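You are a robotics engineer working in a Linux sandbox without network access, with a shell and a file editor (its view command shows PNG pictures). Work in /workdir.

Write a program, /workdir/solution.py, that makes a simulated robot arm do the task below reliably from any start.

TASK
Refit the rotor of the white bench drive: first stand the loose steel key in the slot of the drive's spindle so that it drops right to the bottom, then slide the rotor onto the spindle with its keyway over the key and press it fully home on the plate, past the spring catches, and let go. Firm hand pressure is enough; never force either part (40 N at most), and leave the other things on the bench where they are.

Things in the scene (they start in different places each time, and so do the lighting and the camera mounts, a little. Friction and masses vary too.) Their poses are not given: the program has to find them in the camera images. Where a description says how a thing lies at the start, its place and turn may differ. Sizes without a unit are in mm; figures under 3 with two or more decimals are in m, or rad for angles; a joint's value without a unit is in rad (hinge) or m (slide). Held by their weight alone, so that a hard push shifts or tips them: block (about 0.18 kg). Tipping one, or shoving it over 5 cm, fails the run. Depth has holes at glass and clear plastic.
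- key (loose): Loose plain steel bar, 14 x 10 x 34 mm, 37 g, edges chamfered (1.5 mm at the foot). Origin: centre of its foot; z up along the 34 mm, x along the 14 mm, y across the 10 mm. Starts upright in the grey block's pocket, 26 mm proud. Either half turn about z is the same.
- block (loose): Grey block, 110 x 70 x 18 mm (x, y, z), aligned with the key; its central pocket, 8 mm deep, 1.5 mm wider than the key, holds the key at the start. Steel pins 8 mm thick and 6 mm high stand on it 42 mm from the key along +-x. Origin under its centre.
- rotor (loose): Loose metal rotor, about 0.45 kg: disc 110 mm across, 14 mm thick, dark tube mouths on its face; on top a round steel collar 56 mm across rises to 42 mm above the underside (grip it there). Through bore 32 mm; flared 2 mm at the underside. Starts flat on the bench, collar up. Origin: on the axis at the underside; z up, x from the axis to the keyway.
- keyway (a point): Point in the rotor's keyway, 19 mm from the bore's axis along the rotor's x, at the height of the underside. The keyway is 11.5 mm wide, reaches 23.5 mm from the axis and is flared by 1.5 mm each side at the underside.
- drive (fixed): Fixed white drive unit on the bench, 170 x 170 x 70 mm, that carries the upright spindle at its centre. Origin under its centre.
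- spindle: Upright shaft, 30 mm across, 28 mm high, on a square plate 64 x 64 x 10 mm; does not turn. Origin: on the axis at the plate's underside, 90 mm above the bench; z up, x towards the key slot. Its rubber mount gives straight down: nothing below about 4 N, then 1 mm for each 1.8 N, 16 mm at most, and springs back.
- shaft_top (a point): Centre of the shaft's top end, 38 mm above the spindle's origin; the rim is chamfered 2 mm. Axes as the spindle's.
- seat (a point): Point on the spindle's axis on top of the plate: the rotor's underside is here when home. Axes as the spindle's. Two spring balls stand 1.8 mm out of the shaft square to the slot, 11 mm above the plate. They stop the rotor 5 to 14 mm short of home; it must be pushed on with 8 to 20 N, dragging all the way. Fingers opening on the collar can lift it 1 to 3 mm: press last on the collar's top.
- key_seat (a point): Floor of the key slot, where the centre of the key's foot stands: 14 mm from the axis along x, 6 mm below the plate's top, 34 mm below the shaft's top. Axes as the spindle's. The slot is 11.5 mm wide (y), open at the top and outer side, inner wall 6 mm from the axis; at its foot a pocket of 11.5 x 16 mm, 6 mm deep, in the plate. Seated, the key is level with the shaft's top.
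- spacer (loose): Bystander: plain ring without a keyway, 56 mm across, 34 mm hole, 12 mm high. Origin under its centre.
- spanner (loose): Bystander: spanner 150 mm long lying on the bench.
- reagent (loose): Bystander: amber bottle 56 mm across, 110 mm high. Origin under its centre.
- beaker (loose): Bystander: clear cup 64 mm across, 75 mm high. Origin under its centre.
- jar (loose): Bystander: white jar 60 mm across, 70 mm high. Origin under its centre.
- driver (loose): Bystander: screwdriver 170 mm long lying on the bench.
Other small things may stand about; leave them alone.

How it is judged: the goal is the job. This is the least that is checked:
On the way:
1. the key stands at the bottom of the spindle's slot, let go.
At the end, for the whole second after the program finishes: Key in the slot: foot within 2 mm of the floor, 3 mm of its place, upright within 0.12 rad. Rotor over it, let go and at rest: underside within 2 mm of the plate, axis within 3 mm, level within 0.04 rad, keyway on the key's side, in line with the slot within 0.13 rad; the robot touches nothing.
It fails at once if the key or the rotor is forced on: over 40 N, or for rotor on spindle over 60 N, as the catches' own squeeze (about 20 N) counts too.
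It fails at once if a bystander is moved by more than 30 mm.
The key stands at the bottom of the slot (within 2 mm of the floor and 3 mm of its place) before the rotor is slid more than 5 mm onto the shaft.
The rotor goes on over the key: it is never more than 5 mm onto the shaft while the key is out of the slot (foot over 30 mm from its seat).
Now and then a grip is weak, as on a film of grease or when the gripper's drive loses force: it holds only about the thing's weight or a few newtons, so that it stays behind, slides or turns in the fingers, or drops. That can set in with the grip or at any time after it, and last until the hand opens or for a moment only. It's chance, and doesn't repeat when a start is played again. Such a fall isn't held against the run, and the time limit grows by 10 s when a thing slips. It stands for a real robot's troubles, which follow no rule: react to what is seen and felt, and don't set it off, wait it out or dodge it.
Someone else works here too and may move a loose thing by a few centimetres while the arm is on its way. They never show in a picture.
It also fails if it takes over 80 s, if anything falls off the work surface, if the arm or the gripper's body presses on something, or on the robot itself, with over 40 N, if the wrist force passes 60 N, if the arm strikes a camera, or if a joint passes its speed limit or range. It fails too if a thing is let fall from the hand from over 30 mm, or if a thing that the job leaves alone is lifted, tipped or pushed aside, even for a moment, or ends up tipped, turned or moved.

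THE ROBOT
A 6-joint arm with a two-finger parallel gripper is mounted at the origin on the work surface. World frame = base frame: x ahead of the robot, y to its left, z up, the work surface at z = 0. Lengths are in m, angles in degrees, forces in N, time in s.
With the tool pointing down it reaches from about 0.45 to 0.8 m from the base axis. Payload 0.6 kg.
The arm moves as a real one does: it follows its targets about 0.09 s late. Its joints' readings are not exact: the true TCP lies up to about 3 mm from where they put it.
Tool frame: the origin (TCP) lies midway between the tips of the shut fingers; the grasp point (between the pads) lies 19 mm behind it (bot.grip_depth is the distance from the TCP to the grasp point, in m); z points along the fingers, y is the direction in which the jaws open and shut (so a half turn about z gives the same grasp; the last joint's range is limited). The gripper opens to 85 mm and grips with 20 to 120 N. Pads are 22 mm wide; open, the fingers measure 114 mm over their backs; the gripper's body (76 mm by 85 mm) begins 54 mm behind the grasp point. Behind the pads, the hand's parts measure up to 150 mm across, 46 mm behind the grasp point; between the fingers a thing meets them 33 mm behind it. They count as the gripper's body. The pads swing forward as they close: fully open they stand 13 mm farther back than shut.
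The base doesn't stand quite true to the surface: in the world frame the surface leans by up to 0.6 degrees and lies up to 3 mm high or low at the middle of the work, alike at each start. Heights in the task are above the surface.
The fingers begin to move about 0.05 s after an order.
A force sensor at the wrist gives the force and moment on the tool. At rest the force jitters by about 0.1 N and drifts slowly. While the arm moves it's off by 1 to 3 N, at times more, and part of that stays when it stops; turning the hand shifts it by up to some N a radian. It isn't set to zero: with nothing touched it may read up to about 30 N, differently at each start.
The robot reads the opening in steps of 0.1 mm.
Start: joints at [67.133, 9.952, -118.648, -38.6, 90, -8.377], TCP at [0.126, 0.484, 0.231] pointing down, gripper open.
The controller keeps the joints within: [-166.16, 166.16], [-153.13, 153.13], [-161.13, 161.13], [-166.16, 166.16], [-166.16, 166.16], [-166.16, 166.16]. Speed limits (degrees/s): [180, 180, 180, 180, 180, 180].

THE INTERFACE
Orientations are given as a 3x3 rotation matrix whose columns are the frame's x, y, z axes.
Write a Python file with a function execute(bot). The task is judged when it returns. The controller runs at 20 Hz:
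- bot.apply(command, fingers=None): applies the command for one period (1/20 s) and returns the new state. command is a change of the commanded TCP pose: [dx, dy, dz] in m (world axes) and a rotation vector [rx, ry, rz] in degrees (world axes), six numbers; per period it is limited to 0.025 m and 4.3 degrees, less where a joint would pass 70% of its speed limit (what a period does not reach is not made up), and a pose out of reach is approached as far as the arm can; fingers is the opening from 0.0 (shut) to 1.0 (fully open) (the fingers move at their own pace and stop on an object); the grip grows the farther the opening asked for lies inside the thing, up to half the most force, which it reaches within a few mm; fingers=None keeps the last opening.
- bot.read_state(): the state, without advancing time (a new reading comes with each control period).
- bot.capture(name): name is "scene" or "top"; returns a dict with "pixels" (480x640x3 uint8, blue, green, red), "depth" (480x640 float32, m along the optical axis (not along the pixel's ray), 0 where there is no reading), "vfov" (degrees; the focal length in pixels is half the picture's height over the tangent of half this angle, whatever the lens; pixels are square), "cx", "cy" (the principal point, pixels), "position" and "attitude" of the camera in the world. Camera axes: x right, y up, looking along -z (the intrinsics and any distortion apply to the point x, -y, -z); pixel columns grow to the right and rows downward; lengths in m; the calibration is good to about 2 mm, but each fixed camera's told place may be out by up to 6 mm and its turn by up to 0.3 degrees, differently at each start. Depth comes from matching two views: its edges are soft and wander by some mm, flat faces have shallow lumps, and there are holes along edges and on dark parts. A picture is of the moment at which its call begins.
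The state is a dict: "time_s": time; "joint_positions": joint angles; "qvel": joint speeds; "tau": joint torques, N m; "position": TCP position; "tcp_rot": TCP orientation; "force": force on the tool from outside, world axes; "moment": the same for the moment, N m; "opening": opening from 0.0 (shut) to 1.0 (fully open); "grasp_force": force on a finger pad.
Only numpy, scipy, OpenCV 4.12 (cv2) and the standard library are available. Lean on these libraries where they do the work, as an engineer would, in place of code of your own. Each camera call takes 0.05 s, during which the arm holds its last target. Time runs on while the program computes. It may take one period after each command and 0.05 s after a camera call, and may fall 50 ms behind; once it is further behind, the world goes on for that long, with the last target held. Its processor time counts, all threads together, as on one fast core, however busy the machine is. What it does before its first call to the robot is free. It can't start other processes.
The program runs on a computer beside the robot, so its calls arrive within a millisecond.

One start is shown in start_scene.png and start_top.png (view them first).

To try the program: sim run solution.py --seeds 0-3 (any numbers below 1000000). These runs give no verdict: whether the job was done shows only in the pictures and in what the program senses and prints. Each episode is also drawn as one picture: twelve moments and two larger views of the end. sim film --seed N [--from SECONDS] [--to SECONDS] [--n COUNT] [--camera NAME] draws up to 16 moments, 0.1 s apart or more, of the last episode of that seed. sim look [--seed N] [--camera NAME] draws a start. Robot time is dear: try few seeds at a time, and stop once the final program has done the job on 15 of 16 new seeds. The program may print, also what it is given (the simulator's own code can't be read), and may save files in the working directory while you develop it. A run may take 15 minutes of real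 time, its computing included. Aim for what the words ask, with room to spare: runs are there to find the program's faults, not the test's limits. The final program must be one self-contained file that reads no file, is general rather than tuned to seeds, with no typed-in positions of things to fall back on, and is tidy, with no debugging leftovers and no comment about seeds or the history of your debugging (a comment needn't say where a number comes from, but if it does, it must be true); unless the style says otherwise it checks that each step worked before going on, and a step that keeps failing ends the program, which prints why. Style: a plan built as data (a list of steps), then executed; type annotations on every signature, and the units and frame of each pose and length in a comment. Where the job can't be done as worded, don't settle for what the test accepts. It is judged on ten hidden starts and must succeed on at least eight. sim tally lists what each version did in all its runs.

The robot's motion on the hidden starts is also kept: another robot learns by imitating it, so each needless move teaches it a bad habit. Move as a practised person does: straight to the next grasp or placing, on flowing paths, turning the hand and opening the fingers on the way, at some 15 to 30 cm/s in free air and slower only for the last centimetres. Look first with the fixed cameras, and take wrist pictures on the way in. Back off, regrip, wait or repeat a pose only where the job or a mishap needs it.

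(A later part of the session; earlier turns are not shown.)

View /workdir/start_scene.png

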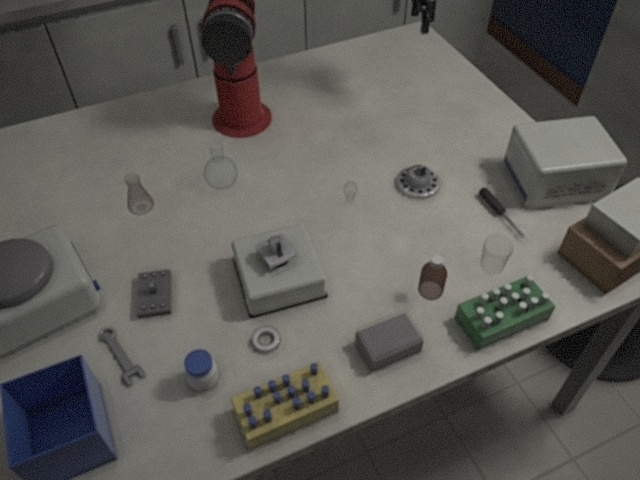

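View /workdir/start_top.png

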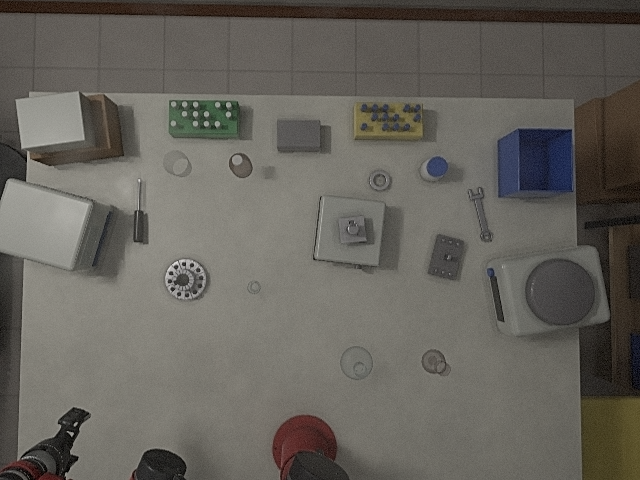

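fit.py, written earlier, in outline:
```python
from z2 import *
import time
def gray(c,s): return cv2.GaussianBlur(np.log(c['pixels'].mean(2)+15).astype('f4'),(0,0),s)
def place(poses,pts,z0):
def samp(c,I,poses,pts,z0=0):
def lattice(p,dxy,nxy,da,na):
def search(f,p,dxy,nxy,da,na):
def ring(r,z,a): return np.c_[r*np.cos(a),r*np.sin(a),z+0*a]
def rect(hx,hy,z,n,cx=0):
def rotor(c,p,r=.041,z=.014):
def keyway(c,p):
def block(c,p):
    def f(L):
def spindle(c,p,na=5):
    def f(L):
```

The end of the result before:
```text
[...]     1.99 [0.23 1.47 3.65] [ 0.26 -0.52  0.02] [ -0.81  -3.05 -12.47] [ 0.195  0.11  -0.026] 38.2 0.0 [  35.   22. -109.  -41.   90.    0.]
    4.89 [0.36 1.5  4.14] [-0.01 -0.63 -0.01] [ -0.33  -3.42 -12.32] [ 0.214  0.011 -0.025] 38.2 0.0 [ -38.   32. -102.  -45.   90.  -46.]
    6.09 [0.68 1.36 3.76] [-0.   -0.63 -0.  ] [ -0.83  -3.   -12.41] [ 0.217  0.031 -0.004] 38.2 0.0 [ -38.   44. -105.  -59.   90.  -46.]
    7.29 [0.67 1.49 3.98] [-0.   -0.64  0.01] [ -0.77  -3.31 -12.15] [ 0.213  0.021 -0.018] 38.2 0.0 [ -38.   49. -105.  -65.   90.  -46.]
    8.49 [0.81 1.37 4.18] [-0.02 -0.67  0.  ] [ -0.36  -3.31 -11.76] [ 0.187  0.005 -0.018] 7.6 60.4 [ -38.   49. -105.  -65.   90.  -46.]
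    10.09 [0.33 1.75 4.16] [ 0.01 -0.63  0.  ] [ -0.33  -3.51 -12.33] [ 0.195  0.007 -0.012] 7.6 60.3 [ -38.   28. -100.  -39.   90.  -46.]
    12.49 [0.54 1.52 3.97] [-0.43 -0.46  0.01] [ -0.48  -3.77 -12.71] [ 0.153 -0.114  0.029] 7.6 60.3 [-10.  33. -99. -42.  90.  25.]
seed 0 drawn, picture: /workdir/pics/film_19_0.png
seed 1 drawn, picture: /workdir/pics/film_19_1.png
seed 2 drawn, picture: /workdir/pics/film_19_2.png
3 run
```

```bash
cd /workdir; cat > s.py <<'E'
from fit import *
import sys
rows={'top':[],'scene':[]}
for fn in sorted(glob.glob('data/e*')):
    sp,b,r,log,shots=pickle.load(open(fn,'rb'))
    print(fn,[ (l[1]['position']*1e3).round(1) for l in log[:1]], shots[0][1]['position'])
    for k,ci in(('top',2),('scene',3)):
        row=[]
        for sh in [shots[i] for i in (1,2,3,4,5,7)]:
            c=sh[ci];uv=proj(c,sh[1]['position']);h=45 if k=='scene' else 70
            M=np.array([[160/h,0,160-uv[0]*160/h],[0,160/h,(160 if k=='top' else 200)-uv[1]*160/h]])
            im=cv2.warpAffine(np.clip(c['pixels']*1.5,0,255).astype('u1'),M,(320,320),flags=cv2.INTER_CUBIC)
            cv2.circle(im,(160,160 if k=='top' else 200),2,(0,255,0),-1);row.append(im)
        rows[k].append(np.hstack(row))
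cv2.imwrite('va.png',np.vstack(rows['top']));cv2.imwrite('vb.png',np.vstack(rows['scene']))
E
python3 s.py
```

View /workdir/va.png

View /workdir/vb.png

View /workdir/pics/film_19_1.png

```text
data/e11879.pkl [array([124.9, 482.5, 227.3])] [0.12492901 0.48250898 0.22726525]
data/e27882.pkl [array([124.9, 482.5, 227.3])] [0.12492415 0.48250744 0.22725938]
data/e40534.pkl [array([124.9, 482.5, 227.3])] [0.1249214  0.48250827 0.22725989]
```

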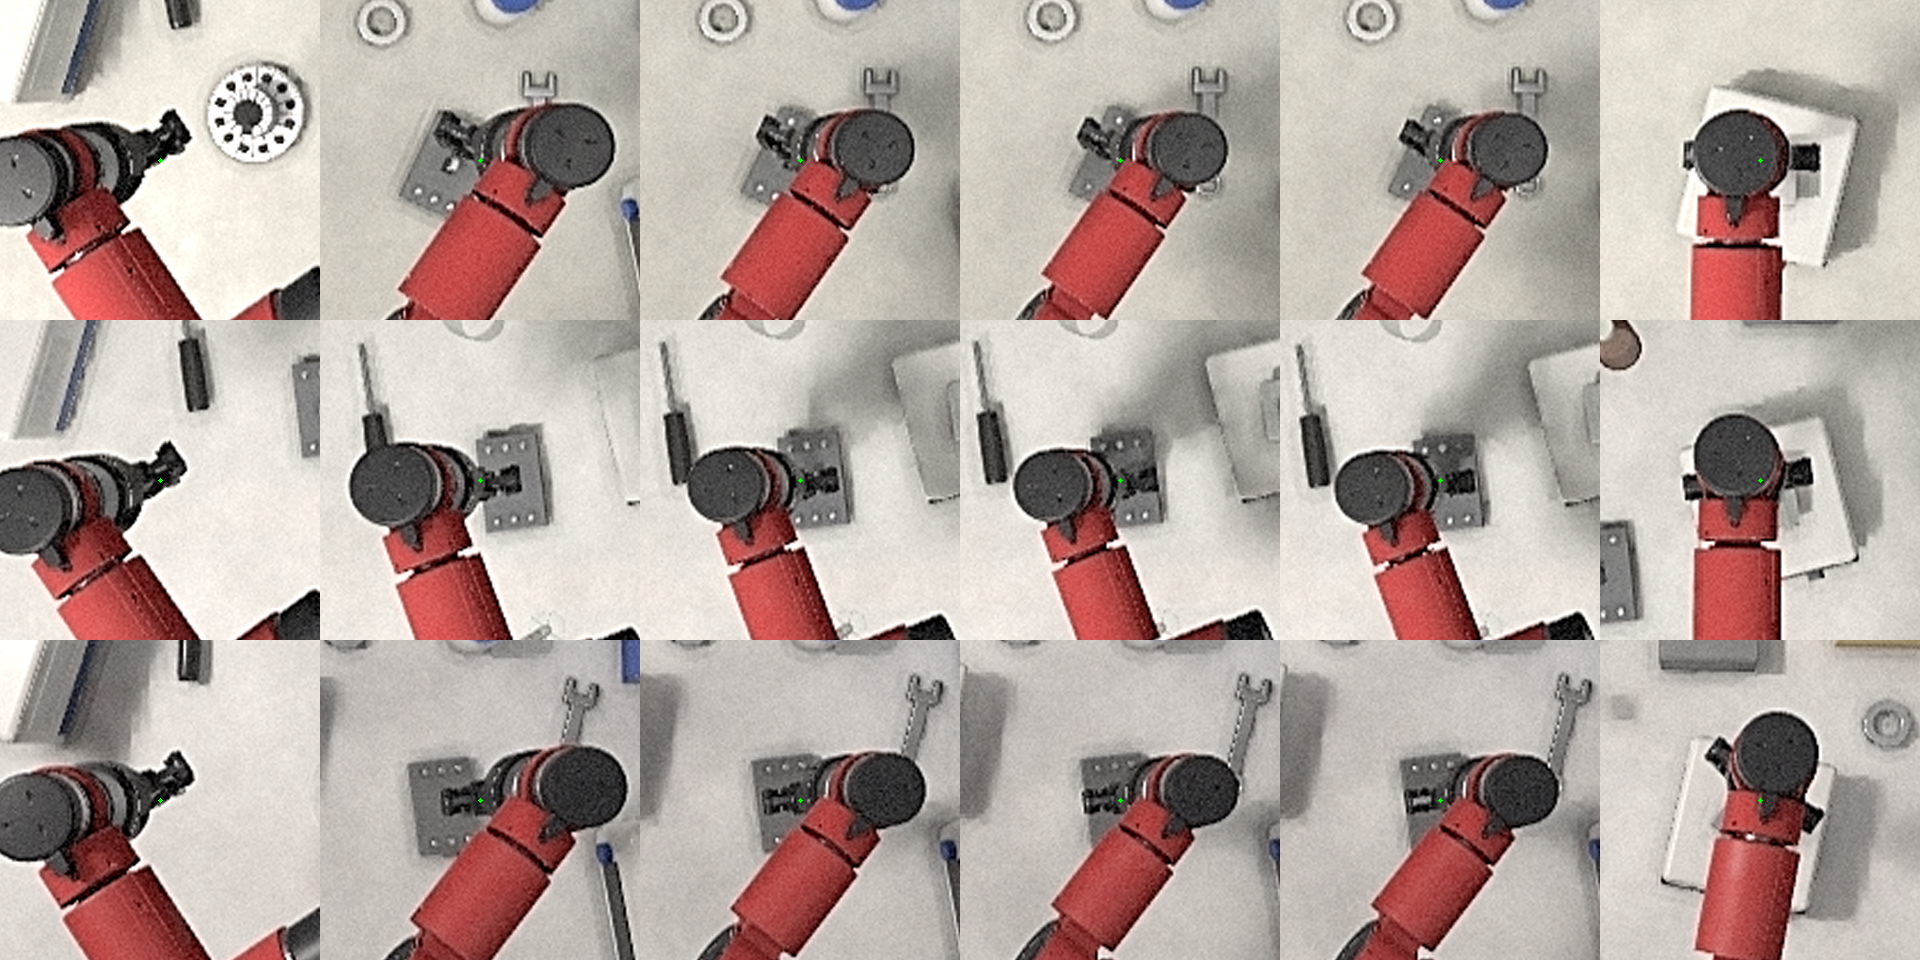

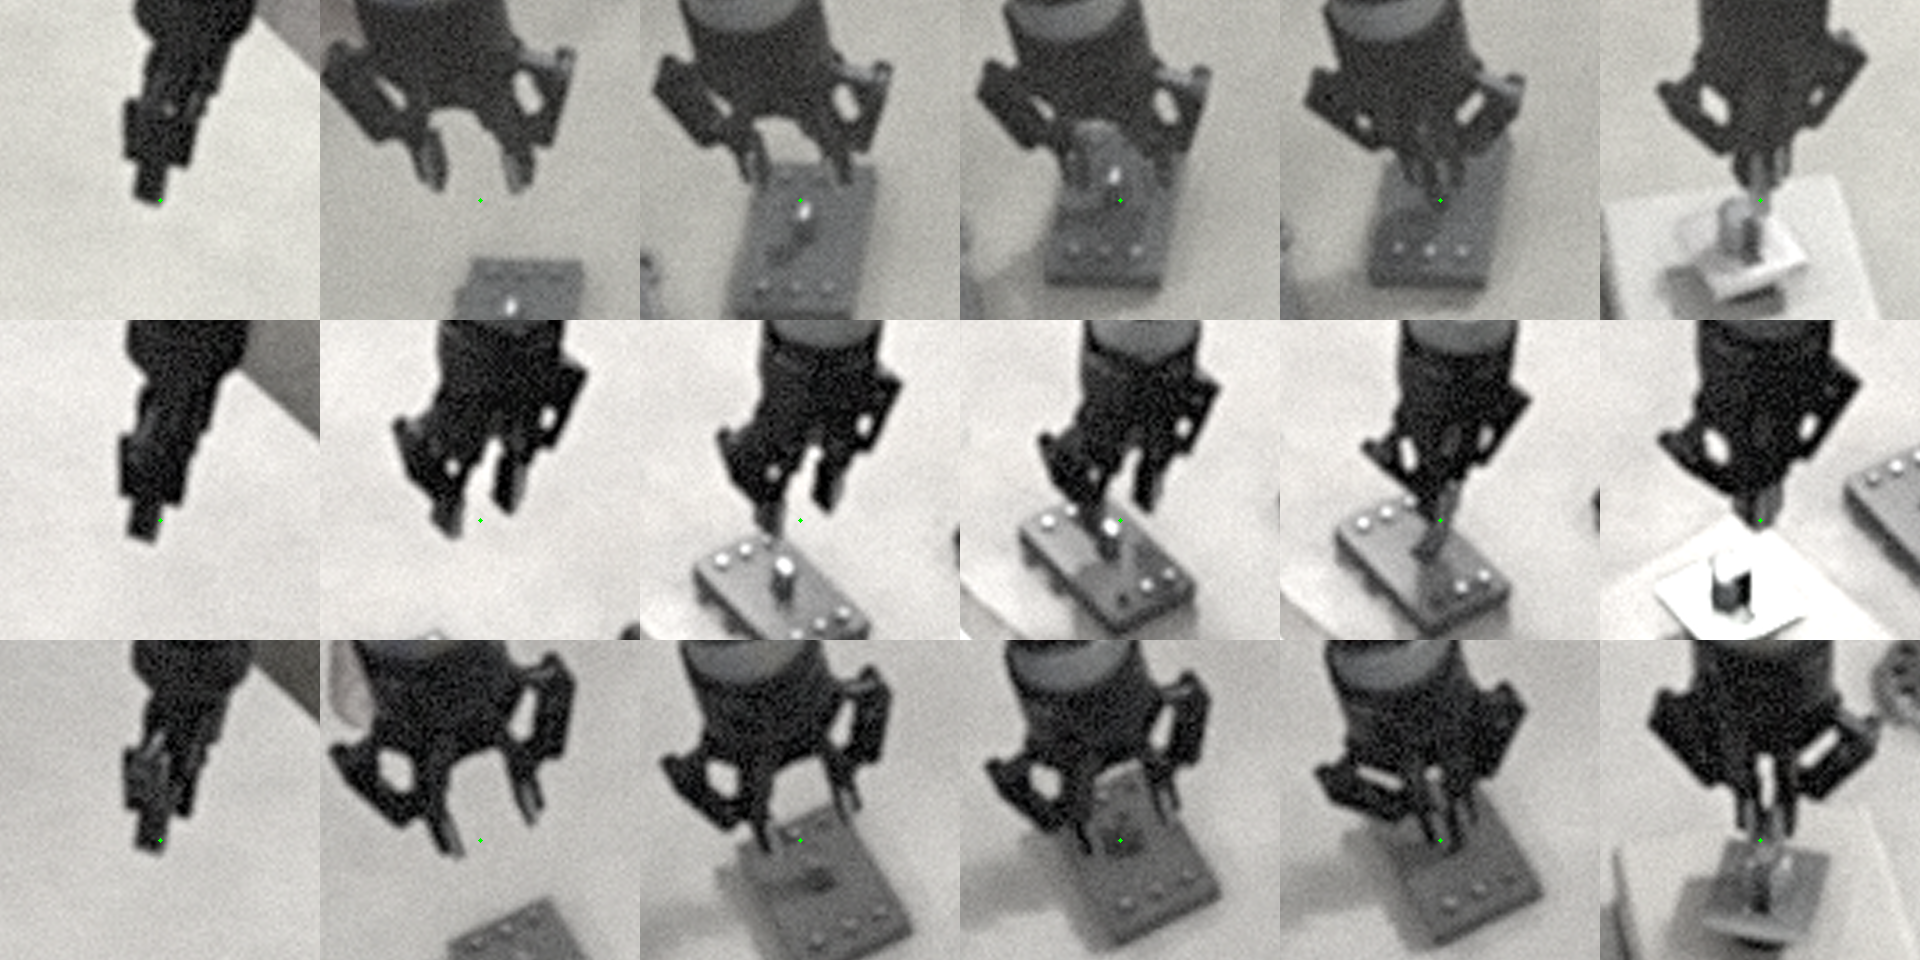

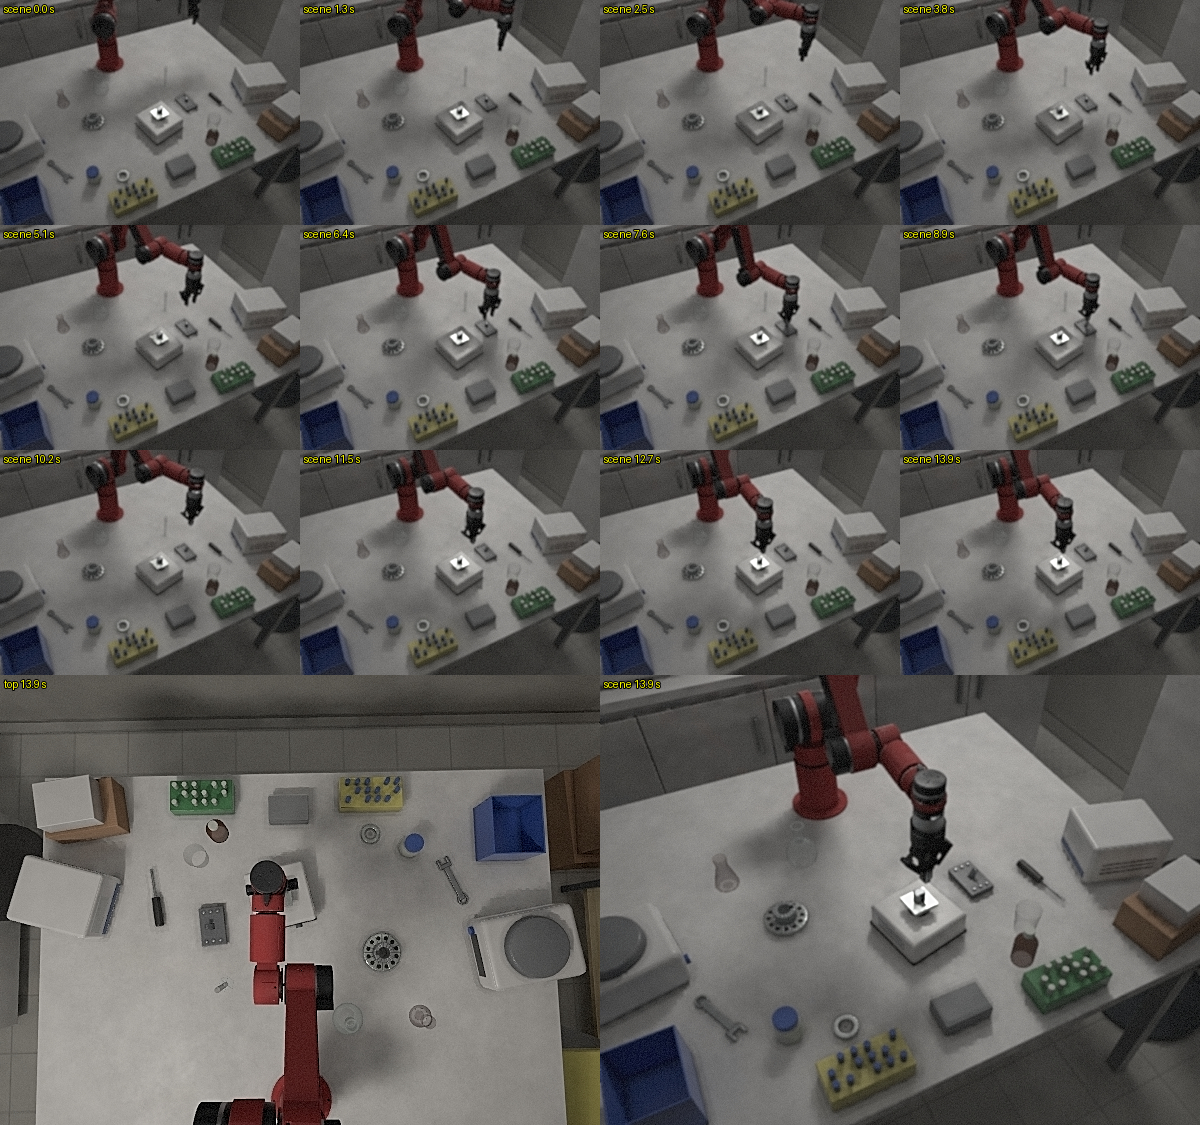

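```bash
cd /workdir; cat > s.py <<'E'
from fit import *
rows=[];np.set_printoptions(precision=4,suppress=True)
for fn in sorted(glob.glob('data/e*')):
    sp,b,r,log,shots=pickle.load(open(fn,'rb'));row=[]
    k=hmap(shots[0][2])[1]
    for sh in [shots[i] for i in (1,2,3,4,6,7)]:
        c=sh[2];s=sh[1];p=s['position']-.30*s['tcp_rot'][:,2]
        uv=proj(c,p).round().astype(int);W=cloud(c,c['depth'])[uv[1]-6:uv[1]+7,uv[0]-6:uv[0]+7]
        print(sh[0],s['position'],np.median(W[...,2])-s['position'][2],k@[.5,0,1])
        row.append(np.clip(ortho(c,p,p[2],.08,320)*1.5,0,255).astype('u1'))
    rows.append(np.hstack(row))
cv2.imwrite('va.png',np.vstack(rows))
sp,b,r,log,shots=pickle.load(open(sorted(glob.glob('data/e*'))[0],'rb'))
for p,s in log[36:190:2]: print(round(s['time_s'],2),p,(s['position']-p)*1e3,s['force'].round(2),s['moment'].round(3),round(s['opening']*85,1),round(s['grasp_force'],1))
E
python3 s.py
```

View /workdir/va.png

```text
way [0.4202 0.3815 0.2037] 0.28523353237868454 0.01252525612528395
high [ 0.5203 -0.2897  0.1642] 0.284952614957643 0.01252525612528395
above [ 0.5206 -0.2899  0.0738] 0.28597351251597747 0.01252525612528395
at [ 0.5205 -0.2898  0.037 ] 0.2873913379715399 0.01252525612528395
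lift [ 0.5201 -0.2894  0.194 ] 0.2846842885748483 0.01252525612528395
slot [0.4986 0.0604 0.169 ] 0.2861470934162504 0.01252525612528395
way [0.4202 0.3815 0.2037] 0.275731089556371 -0.004755723680615365
high [0.4921 0.2571 0.1641] 0.2736019523366814 -0.004755723680615365
above [0.4923 0.257  0.0738] 0.2731847587012199 -0.004755723680615365
at [0.4921 0.257  0.037 ] 0.2742834363645992 -0.004755723680615365
lift [0.4916 0.2568 0.1938] 0.27359345476636115 -0.004755723680615365
slot [0.581  0.0587 0.169 ] 0.27309241055895606 -0.004755723680615365
way [0.4202 0.3815 0.2036] 0.2808133564254613 0.006352844285109574
high [ 0.5231 -0.311   0.1641] 0.28068557938796784 0.006352844285109574
above [ 0.5234 -0.3111  0.0738] 0.28249959894724097 0.006352844285109574
at [ 0.5234 -0.311   0.037 ] 0.2819989684176699 0.006352844285109574
lift [ 0.5231 -0.3108  0.1942] 0.2819540535922933 0.006352844285109574
slot [ 0.621  -0.0362  0.169 ] 0.28230250489993514 0.006352844285109574
2.13 [0.4201 0.3792 0.2   ] [0.2557 2.3253 3.8501] [  4.79   8.48 -14.36] [ 0.154 -0.186 -0.067] 38.2 0.0
2.23 [0.421  0.373  0.1996] [-0.5025  7.3319  4.189 ] [  4.5    9.49 -14.27] [ 0.185 -0.179 -0.055] 38.2 0.0
2.33 [0.4228 0.3612 0.1989] [-1.1335 11.7737  4.4692] [  5.06   9.9  -14.23] [ 0.175 -0.189 -0.064] 38.2 0.0
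2.43 [0.4253 0.3442 0.1979] [-1.6109 15.5354  4.8048] [  4.95   9.03 -14.9 ] [ 0.182 -0.181 -0.064] 38.2 0.0
2.53 [0.4285 0.3226 0.1966] [-1.9495 19.0535  5.2351] [  3.04   8.63 -13.92] [ 0.175 -0.176 -0.062] 38.2 0.0
2.63 [0.4324 0.2968 0.195 ] [-2.2965 22.3675  5.6457] [  4.64   8.68 -14.18] [ 0.164 -0.177 -0.064] 38.2 0.0
2.73 [0.4367 0.2675 0.1933] [-2.6151 25.2838  6.0193] [  5.45   9.45 -15.49] [ 0.162 -0.162 -0.067] 38.2 0.0
2.83 [0.4416 0.235  0.1914] [-2.8753 27.7728  6.3533] [  5.16   9.36 -14.21] [ 0.156 -0.163 -0.057] 38.2 0.0
2.93 [0.4468 0.2    0.1893] [-3.079  29.8249  6.6542] [  5.07   8.99 -14.1 ] [ 0.153 -0.172 -0.06 ] 38.2 0.0
3.03 [0.4523 0.1629 0.1871] [-3.2521 31.4489  6.8931] [  5.36   7.49 -12.81] [ 0.137 -0.158 -0.042] 38.2 0.0
3.13 [0.4581 0.1242 0.1848] [-3.3788 32.6437  7.0894] [  4.65   8.5  -14.35] [ 0.135 -0.147 -0.037] 38.2 0.0
3.23 [0.464  0.0846 0.1824] [-3.4729 33.4002  7.226 ] [  5.51   7.49 -14.95] [ 0.129 -0.141 -0.036] 38.2 0.0
3.33 [0.4699 0.0444 0.18  ] [-3.6289 33.707   7.508 ] [  5.28   7.26 -15.19] [ 0.121 -0.111 -0.037] 38.2 0.0
3.43 [0.4759 0.0042 0.1776] [-3.434  33.6505  8.1798] [  5.14   7.99 -12.61] [ 0.124 -0.141 -0.039] 38.2 0.0
3.53 [ 0.4818 -0.0355  0.1752] [-4.4185 33.3517  7.2186] [  5.86   7.94 -15.9 ] [ 0.128 -0.088 -0.035] 38.2 0.0
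3.63 [ 0.4876 -0.0741  0.1729] [-4.1494 32.4483  7.3534] [  4.01   7.57 -15.98] [ 0.119 -0.109 -0.018] 38.2 0.0
3.73 [ 0.4931 -0.1112  0.1707] [-3.7208 31.0374  7.5128] [  5.02   7.46 -14.  ] [ 0.119 -0.098 -0.004] 38.2 0.0
3.83 [ 0.4983 -0.1463  0.1686] [-3.6232 29.2839  7.2632] [  5.77   7.13 -13.79] [ 0.129 -0.086 -0.003] 38.2 0.0
3.93 [ 0.5031 -0.1787  0.1667] [-3.4912 27.1273  6.9398] [  4.42   7.9  -15.41] [ 0.115 -0.083 -0.004] 38.2 0.0
4.03 [ 0.5075 -0.2081  0.165 ] [-3.2784 24.5348  6.6026] [  4.27   7.61 -13.59] [ 0.115 -0.065  0.   ] 38.2 0.0
4.13 [ 0.5113 -0.2338  0.1634] [-3.0017 21.5417  6.226 ] [  5.14   5.08 -14.39] [ 0.115 -0.072  0.002] 38.2 0.0
4.23 [ 0.5146 -0.2555  0.1621] [-2.6583 18.1274  5.819 ] [  5.02   6.31 -13.94] [ 0.114 -0.072  0.005] 38.2 0.0
4.33 [ 0.5171 -0.2725  0.1611] [-2.2282 14.2991  5.4025] [  4.65   7.02 -14.22] [ 0.116 -0.068  0.014] 38.2 0.0
4.43 [ 0.5188 -0.2843  0.1604] [-1.7222 10.0424  4.9784] [  4.5    7.15 -14.32] [ 0.126 -0.064  0.017] 38.2 0.0
4.53 [ 0.5198 -0.2905  0.16  ] [-0.9905  5.514   4.5251] [  5.23   7.43 -14.82] [ 0.102 -0.059  0.017] 38.2 0.0
4.63 [ 0.5199 -0.2913  0.16  ] [-0.1002  1.6873  4.1073] [  5.14   7.17 -14.36] [ 0.11  -0.05   0.007] 38.2 0.0
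4.73 [ 0.5199 -0.2913  0.16  ] [0.3587 1.6863 4.0414] [  5.14   7.59 -14.27] [ 0.18  -0.066  0.019] 38.2 0.0
4.83 [ 0.5199 -0.2913  0.16  ] [0.3127 1.4273 4.1196] [  4.71   7.29 -14.27] [ 0.144 -0.058  0.021] 38.2 0.0
5.03 [ 0.5199 -0.2913  0.159 ] [0.5228 1.4757 5.1025] [  4.86   7.59 -14.36] [ 0.161 -0.058  0.016] 38.2 0.0
5.13 [ 0.5199 -0.2913  0.1517] [ 1.3232  0.8466 11.2152] [  4.39   7.16 -13.97] [ 0.156 -0.056  0.013] 38.2 0.0
5.23 [ 0.5199 -0.2913  0.1391] [ 1.8061  0.5685 16.0076] [  5.36   6.81 -13.26] [ 0.153 -0.069  0.016] 38.2 0.0
5.33 [ 0.5199 -0.2913  0.1234] [ 1.0038  1.1156 17.1202] [  4.92   7.35 -14.3 ] [ 0.163 -0.049  0.022] 38.2 0.0
5.43 [ 0.5199 -0.2913  0.1066] [ 1.0156  1.0624 17.7977] [  4.9    7.54 -14.26] [ 0.139 -0.058  0.021] 38.2 0.0
5.53 [ 0.5199 -0.2913  0.0909] [ 0.7848  1.2675 16.3741] [  5.16   7.27 -14.05] [ 0.158 -0.063  0.014] 38.2 0.0
5.63 [ 0.5199 -0.2913  0.0783] [ 0.5335  1.4134 13.2727] [  4.28   7.78 -14.5 ] [ 0.159 -0.054  0.014] 38.2 0.0
5.73 [ 0.5199 -0.2913  0.071 ] [0.2497 1.6117 8.4184] [  5.55   7.12 -13.93] [ 0.156 -0.069  0.02 ] 38.2 0.0
5.83 [ 0.5199 -0.2913  0.07  ] [-0.0039  1.8005  3.296 ] [  4.96   7.42 -15.31] [ 0.163 -0.06   0.01 ] 38.2 0.0
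5.93 [ 0.5199 -0.2913  0.07  ] [0.8958 1.183  3.9933] [  5.4    7.75 -13.75] [ 0.149 -0.076  0.018] 38.2 0.0
6.03 [ 0.5199 -0.2913  0.07  ] [0.708  1.2858 3.7458] [  4.93   7.6  -14.58] [ 0.156 -0.041  0.015] 38.2 0.0
6.23 [ 0.5199 -0.2913  0.0696] [0.7702 1.2813 4.495 ] [  4.82   7.5  -14.19] [ 0.149 -0.06   0.017] 38.2 0.0
6.33 [ 0.5199 -0.2913  0.0666] [1.016  1.0852 7.5047] [  4.71   7.39 -13.89] [ 0.149 -0.038  0.018] 38.2 0.0
6.43 [ 0.5199 -0.2913  0.0614] [1.4171 0.8892 9.8014] [  4.66   7.34 -13.91] [ 0.158 -0.071  0.016] 38.2 0.0
6.53 [ 0.5199 -0.2913  0.055 ] [0.7987 1.3393 9.7105] [  4.42   6.99 -14.  ] [ 0.14  -0.057  0.004] 38.2 0.0
6.63 [ 0.5199 -0.2913  0.048 ] [0.64   1.4423 9.5623] [  4.82   7.54 -14.1 ] [ 0.147 -0.064  0.024] 38.2 0.0
6.73 [ 0.5199 -0.2913  0.0416] [0.3447 1.6523 8.752 ] [  4.94   7.16 -13.99] [ 0.144 -0.067  0.007] 38.2 0.0
6.83 [ 0.5199 -0.2913  0.0364] [-0.0436  1.9406  7.2678] [  4.93   7.35 -14.07] [ 0.15  -0.057  0.024] 38.2 0.0
6.93 [ 0.5199 -0.2913  0.0334] [-0.0997  1.98    5.435 ] [  4.94   7.6  -14.08] [ 0.149 -0.055  0.024] 38.2 0.0
7.03 [ 0.5199 -0.2913  0.033 ] [0.1314 1.7965 3.6989] [  5.11   7.03 -14.53] [ 0.149 -0.056  0.014] 38.2 0.0
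7.13 [ 0.5199 -0.2913  0.033 ] [0.5735 1.5011 3.9684] [  4.66   7.54 -14.05] [ 0.149 -0.057  0.026] 38.2 0.0
7.23 [ 0.5199 -0.2913  0.033 ] [0.6555 1.4283 4.0121] [  4.97   7.68 -14.23] [ 0.16  -0.059  0.021] 38.2 0.0
7.43 [ 0.5199 -0.2913  0.033 ] [0.643  1.4486 3.9832] [  4.98   7.48 -14.32] [ 0.154 -0.053  0.016] 38.2 0.0
7.53 [ 0.5199 -0.2913  0.033 ] [0.7192 1.3822 4.092 ] [  5.02   7.51 -14.31] [ 0.149 -0.051  0.006] 25.0 0.0
7.63 [ 0.5199 -0.2913  0.033 ] [0.5849 1.1204 4.1335] [  3.33   5.86 -12.32] [-0.119  0.168  0.011] 10.3 23.2
7.73 [ 0.5199 -0.2913  0.033 ] [0.9324 1.2402 4.3457] [  5.     7.29 -12.48] [ 0.012 -0.06   0.028] 8.3 55.6
7.83 [ 0.5199 -0.2913  0.033 ] [0.9386 1.1666 4.3885] [  4.92   7.31 -12.87] [ 0.094 -0.066  0.006] 8.3 55.3
7.93 [ 0.5199 -0.2913  0.033 ] [0.9398 1.1578 4.3964] [  5.31   7.41 -13.09] [ 0.114 -0.087  0.02 ] 8.3 55.3
8.03 [ 0.5199 -0.2913  0.033 ] [0.949  1.1629 4.3973] [  4.95   7.1  -13.01] [ 0.09  -0.089  0.016] 8.3 55.3
8.13 [ 0.5199 -0.2913  0.033 ] [0.9493 1.1782 4.3916] [  5.27   7.19 -13.27] [ 0.082 -0.077  0.014] 8.3 55.3
8.23 [ 0.5199 -0.2913  0.033 ] [0.9562 1.1789 4.4004] [  5.28   7.3  -12.83] [ 0.074 -0.076  0.014] 8.3 55.3
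8.33 [ 0.5199 -0.2913  0.033 ] [0.9479 1.1773 4.3931] [  5.22   6.94 -13.06] [ 0.072 -0.082  0.027] 8.3 55.3
8.43 [ 0.5199 -0.2913  0.033 ] [0.936  1.1759 4.388 ] [  5.06   7.09 -12.75] [ 0.069 -0.086  0.016] 8.3 55.3
8.63 [ 0.5199 -0.2913  0.0338] [1.4521 1.3154 4.0672] [  5.37   7.26 -11.49] [ 0.103 -0.116  0.024] 7.4 64.8
8.73 [ 0.5199 -0.2913  0.0397] [ 0.1421  1.9112 -1.7584] [  5.99   7.04 -14.49] [ 0.096 -0.146  0.014] 7.4 64.4
8.83 [ 0.5199 -0.2913  0.0506] [-1.2674  3.1331 -7.6317] [  4.57   7.76 -16.35] [ 0.155 -0.044  0.018] 7.4 64.4
8.93 [ 0.5199 -0.2913  0.0653] [-0.0303  2.128  -8.812 ] [  3.92   7.35 -14.54] [ 0.127 -0.076  0.028] 7.4 64.4
9.03 [ 0.5199 -0.2913  0.0827] [ -0.3556   2.3134 -11.0864] [  4.98   6.77 -13.69] [ 0.141 -0.058  0.014] 7.4 64.4
9.13 [ 0.5199 -0.2913  0.1017] [ -0.6999   2.689  -12.7185] [  5.22   7.28 -14.5 ] [ 0.166 -0.061  0.017] 7.4 64.4
9.23 [ 0.5199 -0.2913  0.1213] [ -0.5733   2.5157 -12.8269] [  4.8    7.58 -15.15] [ 0.137 -0.07   0.015] 7.4 64.4
9.33 [ 0.5199 -0.2913  0.1403] [ -0.5533   2.5329 -12.2279] [  5.41   7.35 -15.13] [ 0.138 -0.052  0.019] 7.4 64.4
9.43 [ 0.5199 -0.2913  0.1577] [ -0.5061   2.5442 -10.7041] [  5.14   7.9  -13.83] [ 0.152 -0.057  0.018] 7.4 64.4
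9.53 [ 0.5199 -0.2913  0.1724] [-0.4939  2.4799 -8.2867] [  5.32   7.41 -14.85] [ 0.146 -0.041  0.019] 7.4 64.4
9.63 [ 0.5199 -0.2913  0.1833] [-0.4379  2.4705 -4.9644] [  5.8    7.18 -14.08] [ 0.15  -0.053  0.006] 7.4 64.4
9.73 [ 0.5199 -0.2913  0.1892] [-0.3412  2.4189 -0.7194] [  4.87   7.57 -14.33] [ 0.15  -0.046  0.014] 7.4 64.4
9.83 [ 0.5199 -0.2913  0.19  ] [0.1029 2.0041 3.6379] [  4.97   7.39 -13.75] [ 0.139 -0.062  0.019] 7.4 64.4
9.93 [ 0.5199 -0.2913  0.19  ] [-0.1867  2.1899  3.3425] [  4.62   7.69 -15.12] [ 0.153 -0.061  0.007] 7.4 64.4
10.03 [ 0.5199 -0.2913  0.19  ] [-0.0078  2.0684  3.6787] [  5.1    7.85 -14.95] [ 0.135 -0.061  0.02 ] 7.4 64.4
10.23 [ 0.5198 -0.2906  0.19  ] [0.3539 1.1262 3.8226] [  4.94   7.49 -14.67] [ 0.147 -0.059  0.014] 7.4 64.4
```

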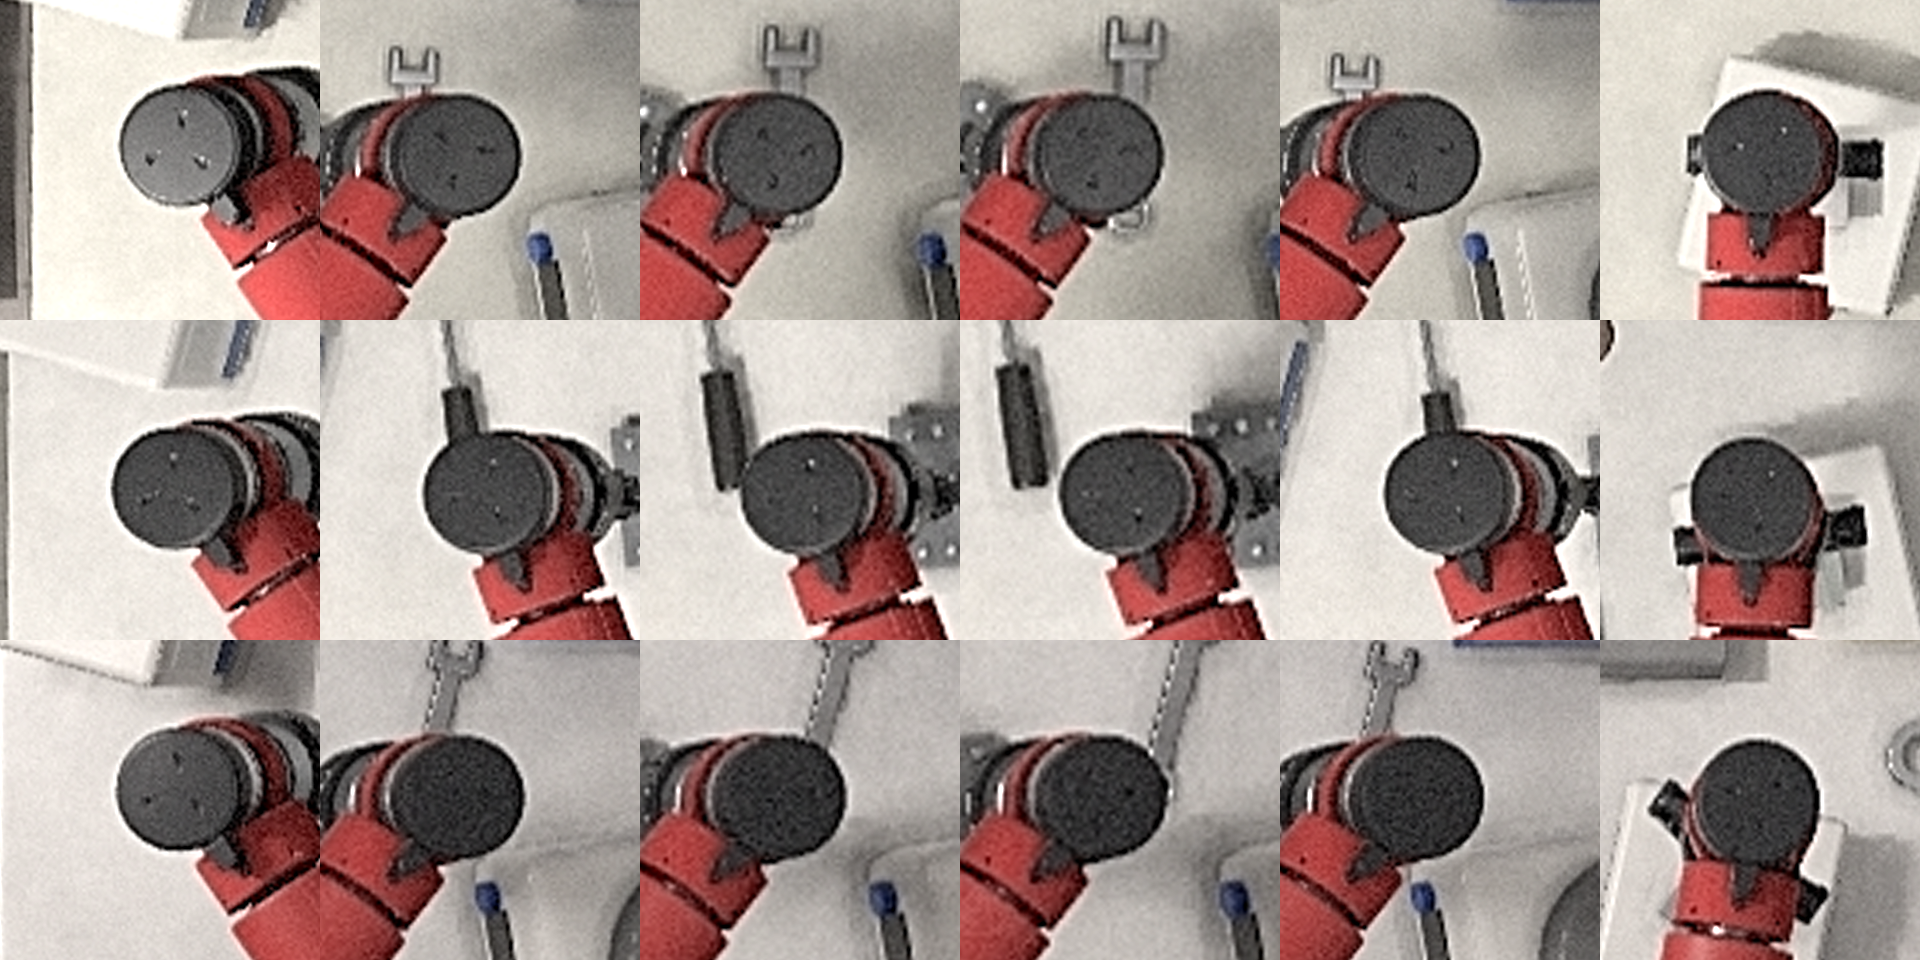

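```bash
cd /workdir; cat > cap.py <<'E'
from fit import *
def cap(c,s,h=.276,r=.032,d=.014):
    I=cv2.GaussianBlur(np.log(c['pixels'][...,2].astype('f4')+40),(0,0),.6)
    I=cv2.GaussianBlur(c['pixels'][...,2].astype('f4'),(0,0),.6)
    p=s['position']-h*s['tcp_rot'][:,2]
    a=np.linspace(0,2*np.pi,60,endpoint=False)
    face=(np.cos(a)*(c['position'][0]-p[0])+np.sin(a)*(c['position'][1]-p[1]))>0
    z=p[2]-d*face
    def f(L):
        i=samp(c,I,L,ring(r-.0015,z,a));o=samp(c,I,L,ring(r+.0015,z,a))
        return np.sqrt(np.clip(o-i,0,None)).mean(1)
    q,sc=search(f,np.r_[p[:2],0],.002,9,0,0)
    return q[:2]-p[:2],sc,(q,z,a)
if __name__=='__main__':
    np.set_printoptions(precision=2,suppress=True)
    D=[pickle.load(open(fn,'rb'))[4][1:] for fn in sorted(glob.glob('data/e*'))]
    for h in(.27,.274,.278,.282):
      for r in(.031,.0315,.032,.0325,.033):
        o=[]
        for d in(.008,.012,.016,.02):
            R=[[cap(sh[2],sh[1],h,r,d) for sh in S] for S in D]
            o+=[np.mean([[x[1] for x in S] for S in R]),1e3*np.mean([np.std([x[0] for x in S],0) for S in R])]
        print(h,r,np.array(o))
E
python3 cap.py
```

```text
0.27 0.031 [5.52 1.5  5.9  1.57 6.33 1.4  6.63 1.54]
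0.27 0.0315 [6.1  1.27 6.45 1.24 6.71 1.37 6.71 1.54]
0.27 0.032 [6.52 1.17 6.76 1.19 6.76 1.34 6.43 1.48]
0.27 0.0325 [6.74 1.05 6.78 1.13 6.48 1.29 5.86 1.46]
0.27 0.033 [6.75 1.09 6.49 1.2  5.97 1.47 5.52 1.34]
0.274 0.031 [5.69 0.97 6.09 0.96 6.5  0.92 6.7  1.05]
0.274 0.0315 [6.26 0.88 6.59 0.88 6.78 0.98 6.67 1.08]
0.274 0.032 [6.62 0.86 6.81 0.9  6.71 0.99 6.29 1.07]
0.274 0.0325 [6.78 0.83 6.72 0.87 6.33 0.99 5.69 1.03]
0.274 0.033 [6.7  0.96 6.35 1.01 5.83 1.23 5.55 1.02]
0.278 0.031 [5.88 0.77 6.28 0.8  6.63 0.81 6.74 0.82]
0.278 0.0315 [6.41 0.83 6.71 0.84 6.81 0.82 6.59 0.87]
0.278 0.032 [6.71 0.96 6.83 0.89 6.64 0.85 6.1  0.87]
0.278 0.0325 [6.8  1.03 6.65 1.06 6.16 1.   5.59 1.23]
0.278 0.033 [6.62 1.2  6.22 1.03 5.73 1.21 5.62 1.35]
0.282 0.031 [6.08 1.08 6.45 1.12 6.73 1.06 6.73 0.92]
0.282 0.0315 [6.53 1.26 6.8  1.22 6.8  1.08 6.47 0.97]
0.282 0.032 [6.77 1.46 6.82 1.32 6.53 1.14 5.88 1.03]
0.282 0.0325 [6.8  1.64 6.55 1.47 6.   1.27 5.55 1.58]
0.282 0.033 [6.51 1.71 6.09 1.6  5.66 1.55 5.75 1.9 ]
```

```bash
cd /workdir; cat > s.py <<'E'
from cap import *
np.set_printoptions(precision=2,suppress=True)
for fn in sorted(glob.glob('data/e*')):
    for sh in pickle.load(open(fn,'rb'))[4][1:]:
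        o,sc,_=cap(sh[2],sh[1],.276,.032,.012);print(sh[0],sh[1]['position'],o*1e3,round(sc,2))
    print()
E
python3 s.py
```

```text
way [0.42 0.38 0.2 ] [5.12 1.  ] 7.75
high [ 0.52 -0.29  0.16] [3.   2.12] 7.55
above [ 0.52 -0.29  0.07] [3.25 2.12] 6.54
at [ 0.52 -0.29  0.04] [3.13 2.12] 6.12
grip [ 0.52 -0.29  0.04] [2.75 2.  ] 6.29
lift [ 0.52 -0.29  0.19] [3.12 2.12] 7.55
slot [0.5  0.06 0.17] [ 6.12 -1.5 ] 5.21

way [0.42 0.38 0.2 ] [-6.5   4.38] 8.19
high [0.49 0.26 0.16] [-6.25  5.  ] 6.45
above [0.49 0.26 0.07] [-7.12  5.75] 5.9
at [0.49 0.26 0.04] [-7.12  6.  ] 6.61
grip [0.5  0.26 0.04] [-7.5  6. ] 6.33
lift [0.49 0.26 0.19] [-6.12  5.  ] 6.9
slot [0.58 0.06 0.17] [-5.38  5.5 ] 5.75

way [0.42 0.38 0.2 ] [3.5 1.5] 7.98
high [ 0.52 -0.31  0.16] [ 2.   -0.75] 7.32
above [ 0.52 -0.31  0.07] [ 1.75 -0.5 ] 6.83
at [ 0.52 -0.31  0.04] [ 2.12 -1.  ] 6.74
grip [ 0.52 -0.31  0.04] [ 2.   -0.75] 6.77
lift [ 0.52 -0.31  0.19] [ 2.   -0.75] 7.51
slot [ 0.62 -0.04  0.17] [ 3.25 -1.  ] 7.02
```

View /workdir/ve.png

View /workdir/vf.png

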